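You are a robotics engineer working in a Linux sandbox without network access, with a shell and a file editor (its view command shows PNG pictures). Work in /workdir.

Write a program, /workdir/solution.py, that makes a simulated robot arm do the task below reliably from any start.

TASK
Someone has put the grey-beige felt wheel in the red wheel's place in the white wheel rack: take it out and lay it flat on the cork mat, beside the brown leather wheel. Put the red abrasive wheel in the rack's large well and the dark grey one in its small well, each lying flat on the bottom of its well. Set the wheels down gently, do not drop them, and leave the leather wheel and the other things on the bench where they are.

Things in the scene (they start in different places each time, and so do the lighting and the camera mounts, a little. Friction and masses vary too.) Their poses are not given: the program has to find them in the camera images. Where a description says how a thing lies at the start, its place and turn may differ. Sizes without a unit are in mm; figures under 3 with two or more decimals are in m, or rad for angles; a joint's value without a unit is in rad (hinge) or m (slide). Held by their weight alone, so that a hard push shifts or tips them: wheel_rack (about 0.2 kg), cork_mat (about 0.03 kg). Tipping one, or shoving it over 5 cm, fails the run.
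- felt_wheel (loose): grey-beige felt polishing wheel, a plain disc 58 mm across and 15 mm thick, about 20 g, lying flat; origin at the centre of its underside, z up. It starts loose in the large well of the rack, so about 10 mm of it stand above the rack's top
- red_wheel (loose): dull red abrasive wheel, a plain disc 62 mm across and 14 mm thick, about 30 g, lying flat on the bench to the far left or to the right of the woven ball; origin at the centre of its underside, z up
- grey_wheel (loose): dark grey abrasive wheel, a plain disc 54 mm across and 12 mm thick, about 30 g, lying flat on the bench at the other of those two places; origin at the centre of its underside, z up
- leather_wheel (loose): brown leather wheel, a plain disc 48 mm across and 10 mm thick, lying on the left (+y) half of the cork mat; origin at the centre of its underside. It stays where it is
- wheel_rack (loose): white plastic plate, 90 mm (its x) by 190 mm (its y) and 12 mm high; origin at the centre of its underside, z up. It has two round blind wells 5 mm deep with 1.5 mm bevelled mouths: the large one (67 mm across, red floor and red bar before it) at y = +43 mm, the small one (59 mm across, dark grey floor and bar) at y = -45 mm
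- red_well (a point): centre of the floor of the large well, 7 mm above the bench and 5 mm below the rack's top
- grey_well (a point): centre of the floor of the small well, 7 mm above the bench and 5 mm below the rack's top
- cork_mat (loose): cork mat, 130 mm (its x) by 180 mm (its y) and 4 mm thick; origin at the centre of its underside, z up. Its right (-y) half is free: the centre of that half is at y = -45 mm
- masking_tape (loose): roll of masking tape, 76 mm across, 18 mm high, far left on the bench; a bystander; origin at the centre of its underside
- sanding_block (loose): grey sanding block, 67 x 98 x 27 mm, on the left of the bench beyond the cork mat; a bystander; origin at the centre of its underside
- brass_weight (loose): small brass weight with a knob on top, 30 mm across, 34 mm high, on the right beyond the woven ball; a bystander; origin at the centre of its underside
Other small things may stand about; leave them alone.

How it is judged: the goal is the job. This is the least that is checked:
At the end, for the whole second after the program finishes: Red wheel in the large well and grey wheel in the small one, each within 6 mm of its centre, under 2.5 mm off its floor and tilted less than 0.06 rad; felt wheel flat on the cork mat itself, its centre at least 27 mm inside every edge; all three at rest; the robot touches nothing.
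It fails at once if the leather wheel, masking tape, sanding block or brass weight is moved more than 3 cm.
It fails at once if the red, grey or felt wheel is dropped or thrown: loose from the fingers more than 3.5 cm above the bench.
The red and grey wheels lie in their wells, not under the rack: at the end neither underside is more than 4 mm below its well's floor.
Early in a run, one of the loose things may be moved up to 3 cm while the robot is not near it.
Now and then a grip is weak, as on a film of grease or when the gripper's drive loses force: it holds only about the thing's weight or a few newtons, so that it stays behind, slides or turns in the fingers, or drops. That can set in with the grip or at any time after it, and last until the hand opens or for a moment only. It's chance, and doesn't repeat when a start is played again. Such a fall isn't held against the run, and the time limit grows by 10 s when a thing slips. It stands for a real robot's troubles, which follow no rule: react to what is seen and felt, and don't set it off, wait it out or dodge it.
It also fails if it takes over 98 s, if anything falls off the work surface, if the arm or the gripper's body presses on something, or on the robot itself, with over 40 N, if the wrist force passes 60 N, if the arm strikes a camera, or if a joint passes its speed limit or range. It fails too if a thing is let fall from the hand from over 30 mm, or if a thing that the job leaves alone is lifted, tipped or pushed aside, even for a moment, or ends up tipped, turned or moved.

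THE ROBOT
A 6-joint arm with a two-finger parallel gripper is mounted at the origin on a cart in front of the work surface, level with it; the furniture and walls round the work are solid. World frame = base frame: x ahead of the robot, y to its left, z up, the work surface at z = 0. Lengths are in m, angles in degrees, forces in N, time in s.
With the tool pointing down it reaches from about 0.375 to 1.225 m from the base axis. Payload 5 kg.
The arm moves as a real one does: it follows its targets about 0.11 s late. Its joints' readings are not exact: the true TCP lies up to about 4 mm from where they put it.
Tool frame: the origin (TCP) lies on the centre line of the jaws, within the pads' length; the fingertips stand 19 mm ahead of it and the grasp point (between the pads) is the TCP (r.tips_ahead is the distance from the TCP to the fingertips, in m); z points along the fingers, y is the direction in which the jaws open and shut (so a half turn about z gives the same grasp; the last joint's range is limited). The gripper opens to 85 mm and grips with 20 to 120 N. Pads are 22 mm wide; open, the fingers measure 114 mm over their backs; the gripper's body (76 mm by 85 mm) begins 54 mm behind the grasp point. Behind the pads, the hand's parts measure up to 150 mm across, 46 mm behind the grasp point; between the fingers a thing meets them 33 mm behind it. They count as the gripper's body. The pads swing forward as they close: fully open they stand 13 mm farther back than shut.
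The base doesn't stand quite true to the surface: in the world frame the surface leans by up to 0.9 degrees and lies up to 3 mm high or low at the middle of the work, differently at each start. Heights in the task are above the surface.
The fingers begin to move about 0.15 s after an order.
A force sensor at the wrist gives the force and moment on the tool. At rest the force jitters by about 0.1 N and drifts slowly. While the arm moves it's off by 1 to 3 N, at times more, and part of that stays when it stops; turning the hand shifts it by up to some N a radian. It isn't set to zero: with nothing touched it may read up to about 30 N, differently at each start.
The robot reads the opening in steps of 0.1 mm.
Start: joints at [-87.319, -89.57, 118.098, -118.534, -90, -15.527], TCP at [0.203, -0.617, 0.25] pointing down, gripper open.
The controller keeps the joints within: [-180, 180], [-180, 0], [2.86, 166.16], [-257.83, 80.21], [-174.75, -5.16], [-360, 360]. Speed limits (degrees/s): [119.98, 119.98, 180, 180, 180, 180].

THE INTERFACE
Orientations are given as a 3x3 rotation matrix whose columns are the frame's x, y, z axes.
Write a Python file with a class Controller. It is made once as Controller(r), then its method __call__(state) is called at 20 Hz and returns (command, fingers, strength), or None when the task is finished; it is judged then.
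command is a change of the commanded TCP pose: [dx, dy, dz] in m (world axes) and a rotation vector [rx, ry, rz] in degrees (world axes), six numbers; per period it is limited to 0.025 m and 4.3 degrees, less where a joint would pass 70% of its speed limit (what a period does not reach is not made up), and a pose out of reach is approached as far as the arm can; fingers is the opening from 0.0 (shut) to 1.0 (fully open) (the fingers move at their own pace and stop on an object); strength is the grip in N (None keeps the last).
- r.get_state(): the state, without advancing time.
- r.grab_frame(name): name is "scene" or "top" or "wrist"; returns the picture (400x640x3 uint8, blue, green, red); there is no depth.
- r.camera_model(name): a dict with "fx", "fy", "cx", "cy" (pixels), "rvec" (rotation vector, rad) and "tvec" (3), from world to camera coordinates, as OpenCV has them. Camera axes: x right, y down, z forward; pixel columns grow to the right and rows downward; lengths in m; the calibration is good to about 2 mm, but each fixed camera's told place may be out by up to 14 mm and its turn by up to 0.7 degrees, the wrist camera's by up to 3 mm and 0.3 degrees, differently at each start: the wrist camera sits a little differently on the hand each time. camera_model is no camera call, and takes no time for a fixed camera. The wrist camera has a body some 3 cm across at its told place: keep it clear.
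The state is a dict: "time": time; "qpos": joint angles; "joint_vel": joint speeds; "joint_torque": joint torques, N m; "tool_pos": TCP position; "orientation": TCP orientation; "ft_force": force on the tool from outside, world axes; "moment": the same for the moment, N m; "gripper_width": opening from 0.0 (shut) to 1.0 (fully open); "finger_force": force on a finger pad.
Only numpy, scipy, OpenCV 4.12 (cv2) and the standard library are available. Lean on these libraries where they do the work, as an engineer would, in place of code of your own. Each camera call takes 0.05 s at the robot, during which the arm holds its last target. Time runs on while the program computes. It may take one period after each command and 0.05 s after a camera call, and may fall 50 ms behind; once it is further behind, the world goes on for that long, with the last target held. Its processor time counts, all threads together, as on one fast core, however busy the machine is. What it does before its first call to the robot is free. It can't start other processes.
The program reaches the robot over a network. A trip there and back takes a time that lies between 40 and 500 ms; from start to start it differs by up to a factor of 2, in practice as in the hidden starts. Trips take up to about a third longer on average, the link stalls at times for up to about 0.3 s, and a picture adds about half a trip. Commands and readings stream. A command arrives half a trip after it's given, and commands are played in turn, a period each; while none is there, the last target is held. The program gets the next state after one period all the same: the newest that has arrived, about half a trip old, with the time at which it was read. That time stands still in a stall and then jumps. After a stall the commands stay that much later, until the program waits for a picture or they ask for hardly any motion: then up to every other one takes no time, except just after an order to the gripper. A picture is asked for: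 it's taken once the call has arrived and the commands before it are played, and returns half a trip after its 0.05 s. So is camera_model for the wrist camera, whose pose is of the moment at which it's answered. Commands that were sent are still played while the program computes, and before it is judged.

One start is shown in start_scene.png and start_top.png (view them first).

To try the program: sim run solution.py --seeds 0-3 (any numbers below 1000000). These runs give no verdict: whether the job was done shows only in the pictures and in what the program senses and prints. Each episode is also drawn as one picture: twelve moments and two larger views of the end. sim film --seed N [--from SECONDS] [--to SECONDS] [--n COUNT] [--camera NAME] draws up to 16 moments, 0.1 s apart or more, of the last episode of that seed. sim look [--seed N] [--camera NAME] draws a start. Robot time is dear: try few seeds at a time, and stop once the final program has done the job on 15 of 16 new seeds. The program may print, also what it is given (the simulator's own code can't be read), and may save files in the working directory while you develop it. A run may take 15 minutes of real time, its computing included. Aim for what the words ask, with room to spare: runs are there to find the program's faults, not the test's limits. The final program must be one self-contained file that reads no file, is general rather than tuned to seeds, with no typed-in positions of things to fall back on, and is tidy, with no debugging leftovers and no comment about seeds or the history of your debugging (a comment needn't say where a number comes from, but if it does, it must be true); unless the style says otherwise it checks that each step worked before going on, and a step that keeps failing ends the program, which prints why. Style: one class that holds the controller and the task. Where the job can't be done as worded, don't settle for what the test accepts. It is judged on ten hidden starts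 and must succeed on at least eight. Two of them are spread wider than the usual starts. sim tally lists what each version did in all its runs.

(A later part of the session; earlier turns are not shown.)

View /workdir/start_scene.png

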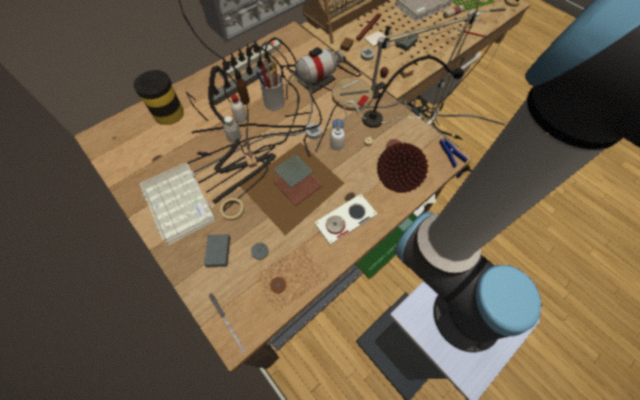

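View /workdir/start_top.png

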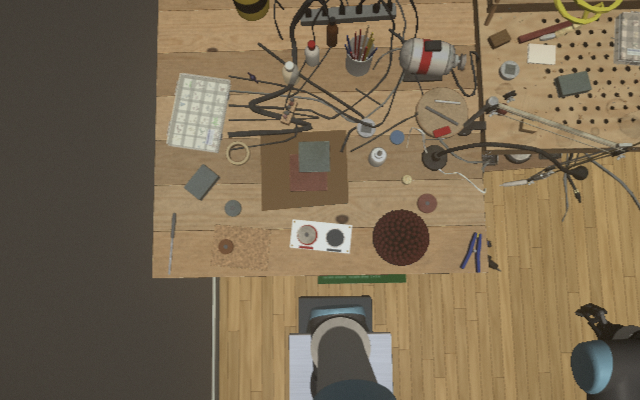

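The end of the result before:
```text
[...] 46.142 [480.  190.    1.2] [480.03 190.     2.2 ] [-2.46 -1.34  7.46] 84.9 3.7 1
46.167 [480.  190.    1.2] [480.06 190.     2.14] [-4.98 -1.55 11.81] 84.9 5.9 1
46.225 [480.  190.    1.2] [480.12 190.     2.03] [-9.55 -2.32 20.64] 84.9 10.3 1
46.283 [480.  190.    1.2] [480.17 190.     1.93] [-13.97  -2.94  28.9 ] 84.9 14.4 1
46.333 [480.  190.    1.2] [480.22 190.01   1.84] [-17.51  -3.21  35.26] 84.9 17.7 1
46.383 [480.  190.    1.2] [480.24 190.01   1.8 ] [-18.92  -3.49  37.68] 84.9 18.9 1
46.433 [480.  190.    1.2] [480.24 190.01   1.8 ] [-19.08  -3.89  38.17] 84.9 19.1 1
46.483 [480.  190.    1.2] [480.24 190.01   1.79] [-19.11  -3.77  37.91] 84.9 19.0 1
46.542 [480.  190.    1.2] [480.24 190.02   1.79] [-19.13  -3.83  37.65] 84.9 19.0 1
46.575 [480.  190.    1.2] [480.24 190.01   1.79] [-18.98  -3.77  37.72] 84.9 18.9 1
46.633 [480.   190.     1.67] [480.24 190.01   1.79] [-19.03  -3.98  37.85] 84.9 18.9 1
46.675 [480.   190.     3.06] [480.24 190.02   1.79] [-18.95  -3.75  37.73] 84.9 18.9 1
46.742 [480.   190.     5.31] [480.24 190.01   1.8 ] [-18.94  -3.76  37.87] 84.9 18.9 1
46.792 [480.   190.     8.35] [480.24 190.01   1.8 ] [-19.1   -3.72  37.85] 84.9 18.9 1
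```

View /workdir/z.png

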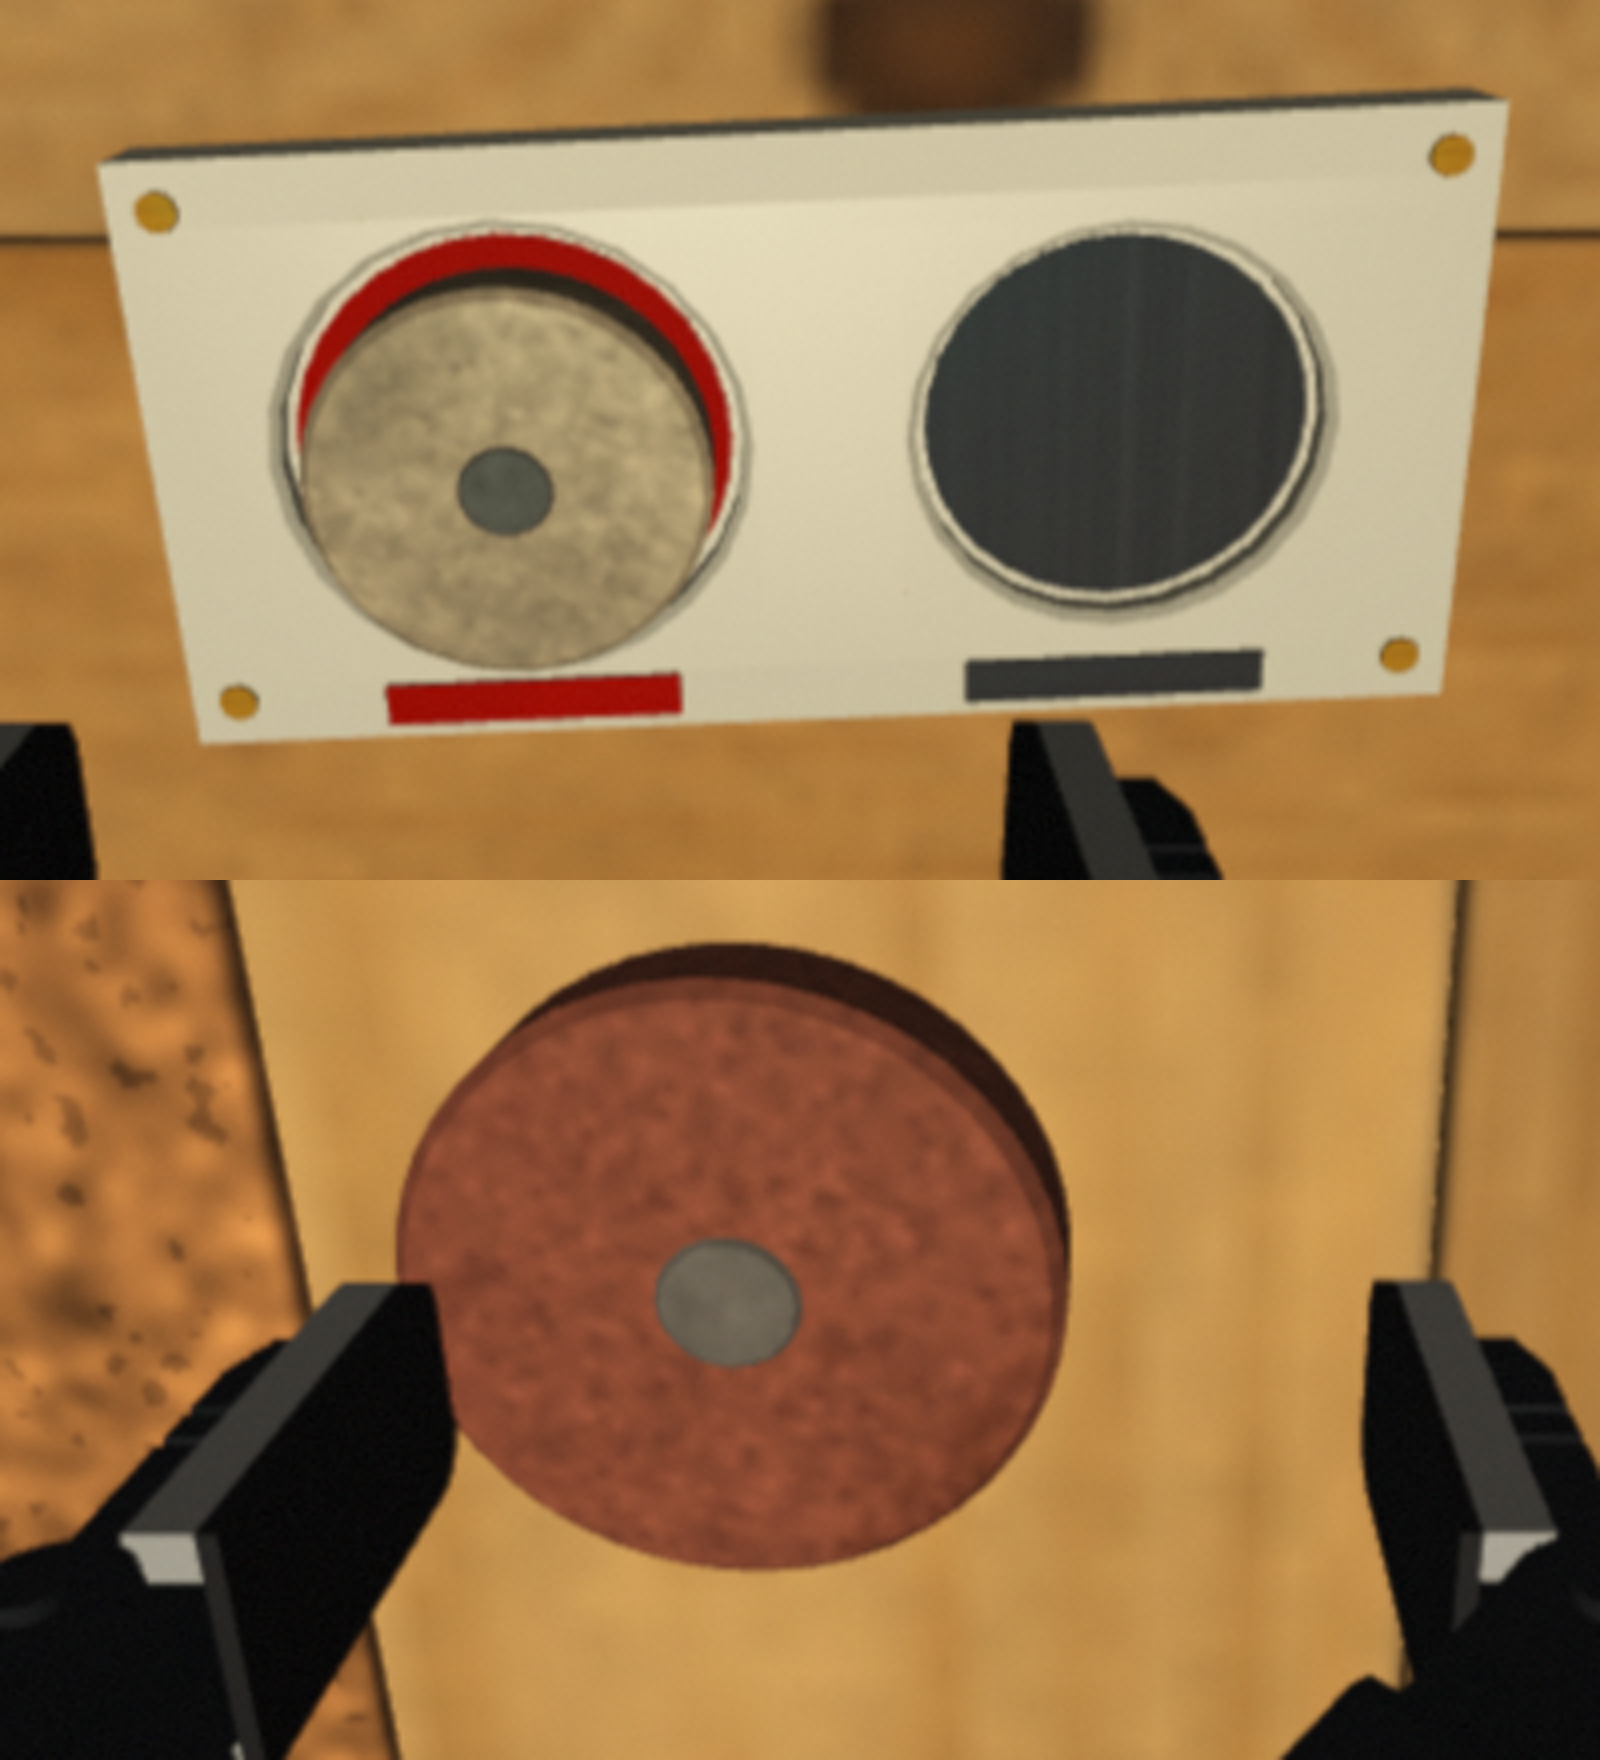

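```bash
cd /workdir; mkdir -p dev/top dev/wr; time (for s in $(seq 1 70); do f=$(sim look --seed $s --camera top | awk '{print $2}'); mv $f dev/top/$s.png; done); for s in $(seq 1 12); do f=$(sim look --seed $s --camera wrist | awk '{print $2}'); mv $f dev/wr/$s.png; done; sim tally
python3 -c "
import cv2,numpy as np
L=[cv2.imread(f'dev/top/{i}.png')[130:290,150:510] for i in range(9,69)]
cv2.imwrite('z.png',np.vstack([np.hstack(L[i:i+5]) for i in range(0,60,5)]))
L=[cv2.imread(f'dev/wr/{i}.png')[250:,40:500] for i in range(1,13)]
cv2.imwrite('z2.png',np.vstack([np.hstack(L[i:i+3]) for i in range(0,12,3)]))"
```

View /workdir/z.png

View /workdir/z2.png

```text
version 1, dev/probe0.py: 1 runs, on seeds 3; peak wrist force 0 N, highest fall 0 mm, largest shift of a thing to be left alone 0 mm
version 2, dev/probe1.py: 1 runs, on seeds 3; peak wrist force 56 N, highest fall 0 mm, largest shift of a thing to be left alone 0 mm
The program as it stands hasn't run.

real	1m56.438s
user	0m1.702s
sys	0m0.443s
```

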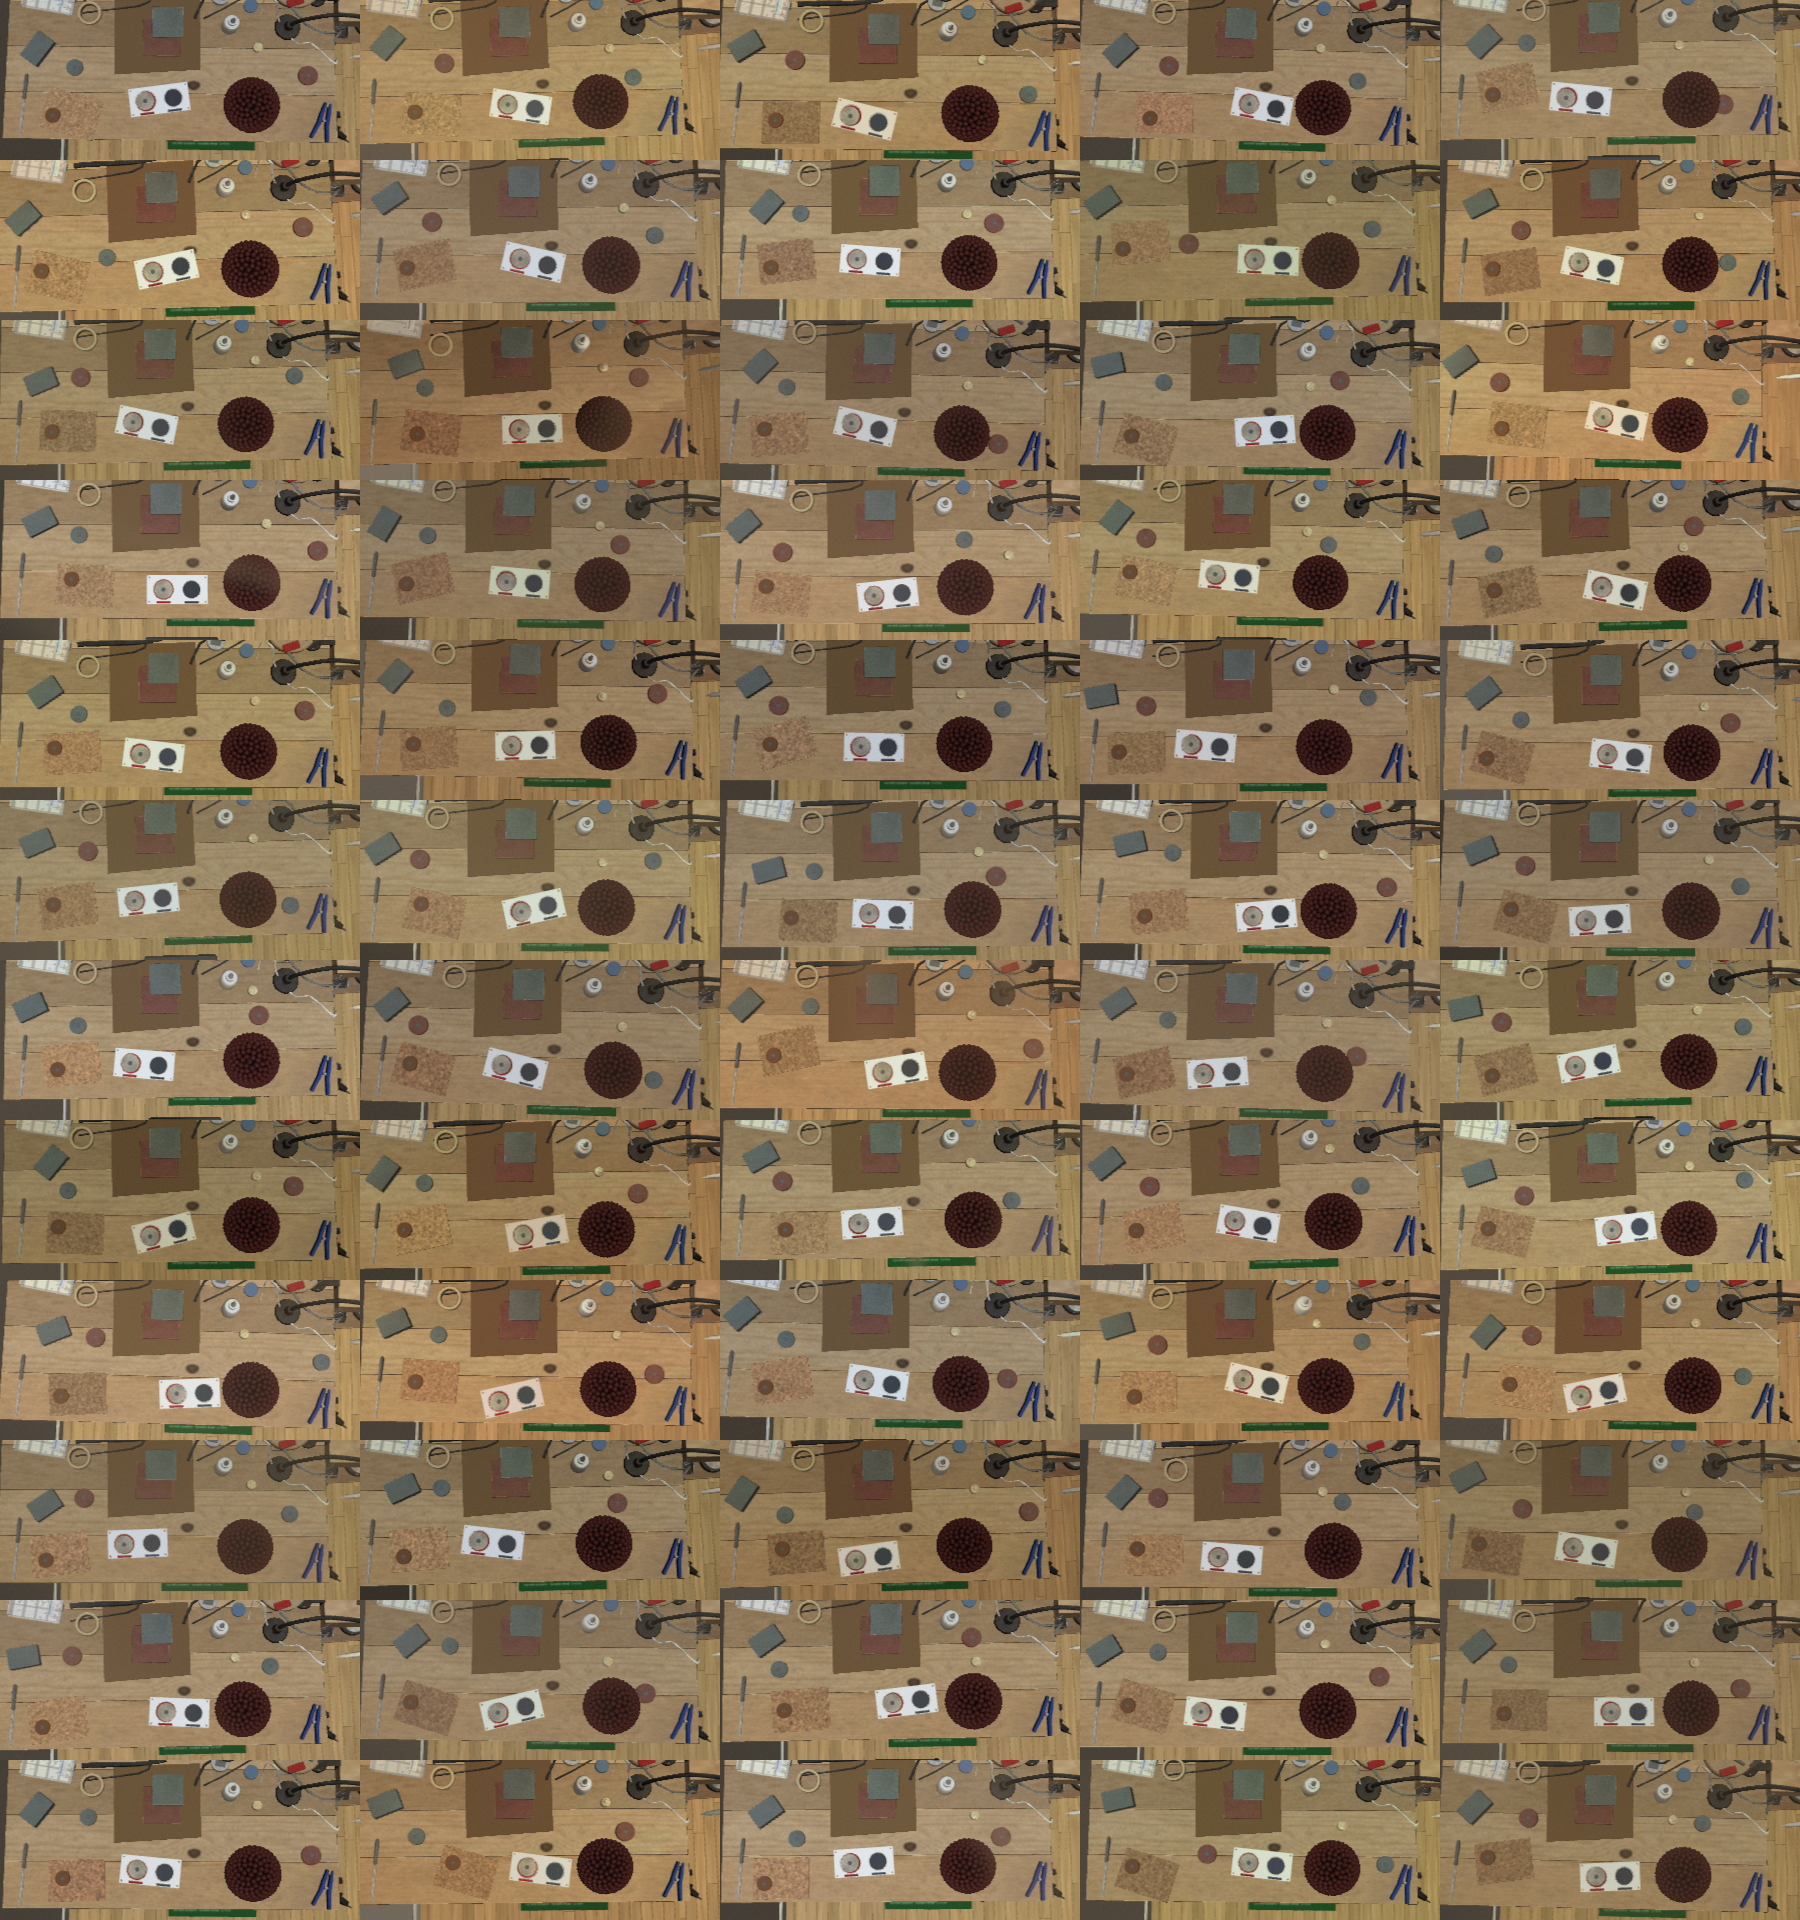

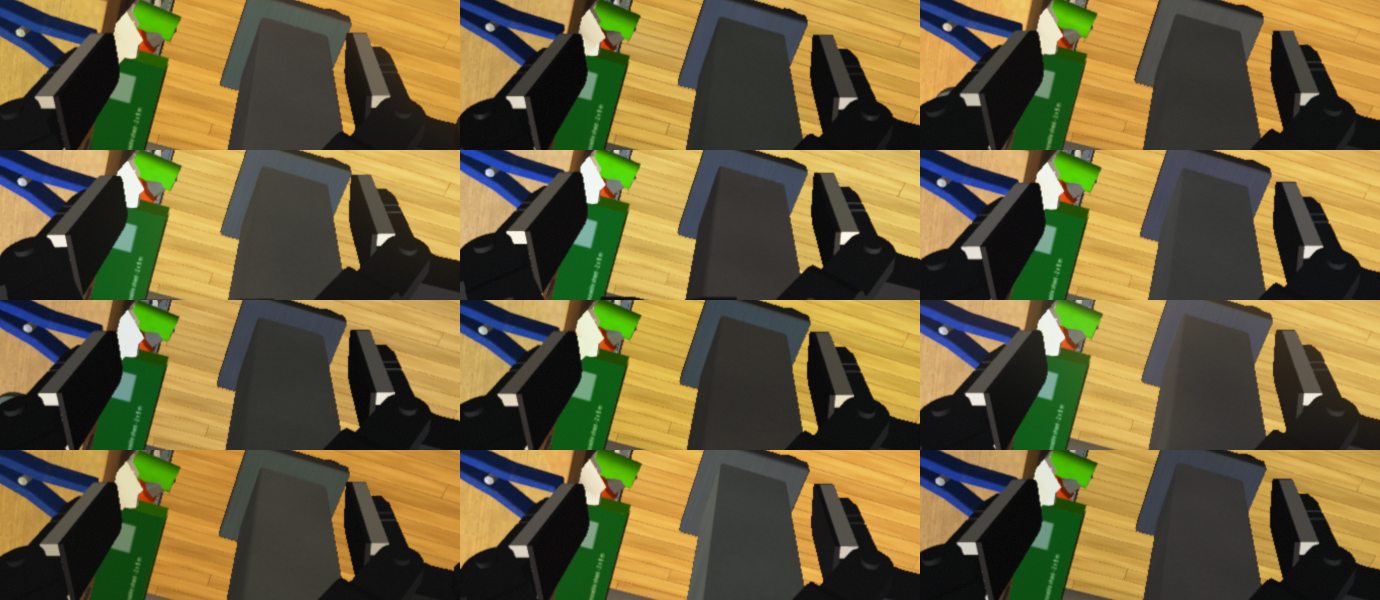

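```bash
cd /workdir; cat > dev/col.py <<'E'
import pickle,cv2,numpy as np
d=pickle.load(open('dev/p0.pkl','rb'));m=d['top'][1]
K=np.array([[m['fx'],0,m['cx']],[0,m['fy'],m['cy']],[0,0,1]]);R=cv2.Rodrigues(m['rvec'])[0]
A=np.array([[0,-.003,.8],[-.003,0,.62],[0,0,1]])
H=K@np.c_[R[:,0],R[:,1],m['tvec']]@A
out=[]
for s in (3,13,20,21,24,36,41,44,58,17):
    im=cv2.imread(f'dev/top/{s}.png')
    o=cv2.warpPerspective(im,H,(380,170),flags=cv2.WARP_INVERSE_MAP|cv2.INTER_LINEAR)
    L=np.log(cv2.GaussianBlur(o.astype(np.float32),(0,0),.8)+4)
    f=np.dstack([L[...,1],L[...,2]-L[...,1],L[...,1]-L[...,0]]); f-=np.median(f.reshape(-1,3),0)
    g=np.log(o[...,1].astype(np.float32)+4); hp=np.abs(g-cv2.medianBlur(g,5)); t=cv2.medianBlur(cv2.blur(hp,(2,2)),5)
    G=lambda x:cv2.cvtColor(np.clip(x,0,255).astype(np.uint8),8)
    out.append(np.hstack([o,G(128+f[...,0]*150),G(128+f[...,1]*400),G(128+f[...,2]*400),G(t*5000)]))
cv2.imwrite('z.png',np.vstack(out))
E
python3 dev/col.py
```

View /workdir/z.png

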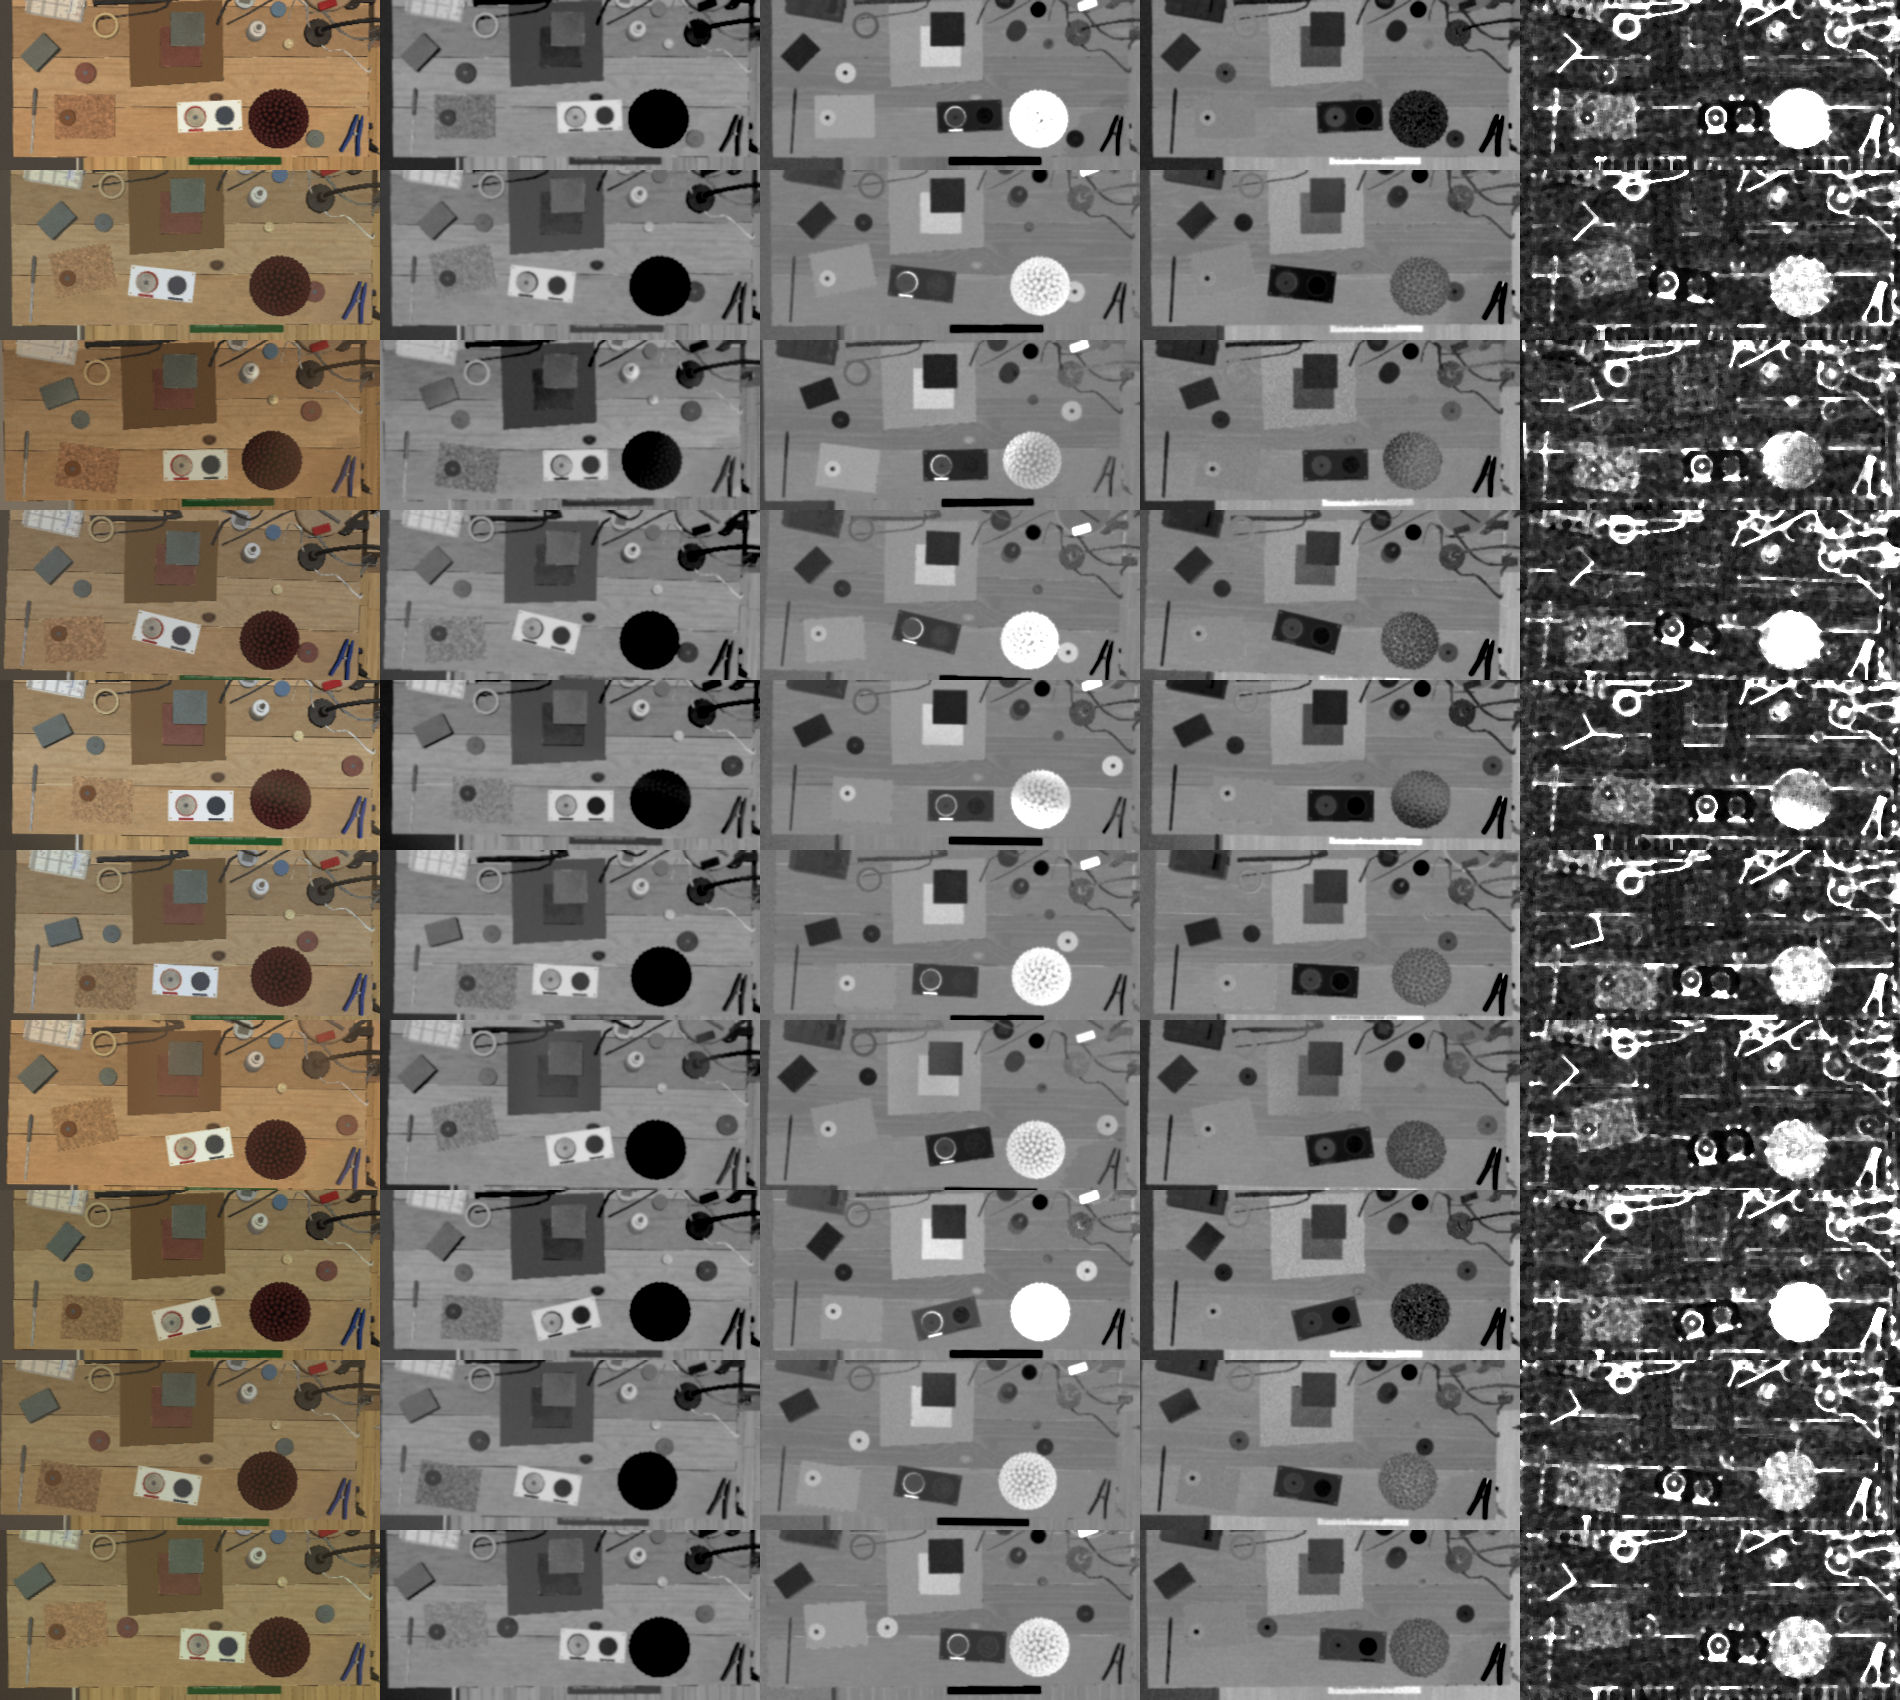

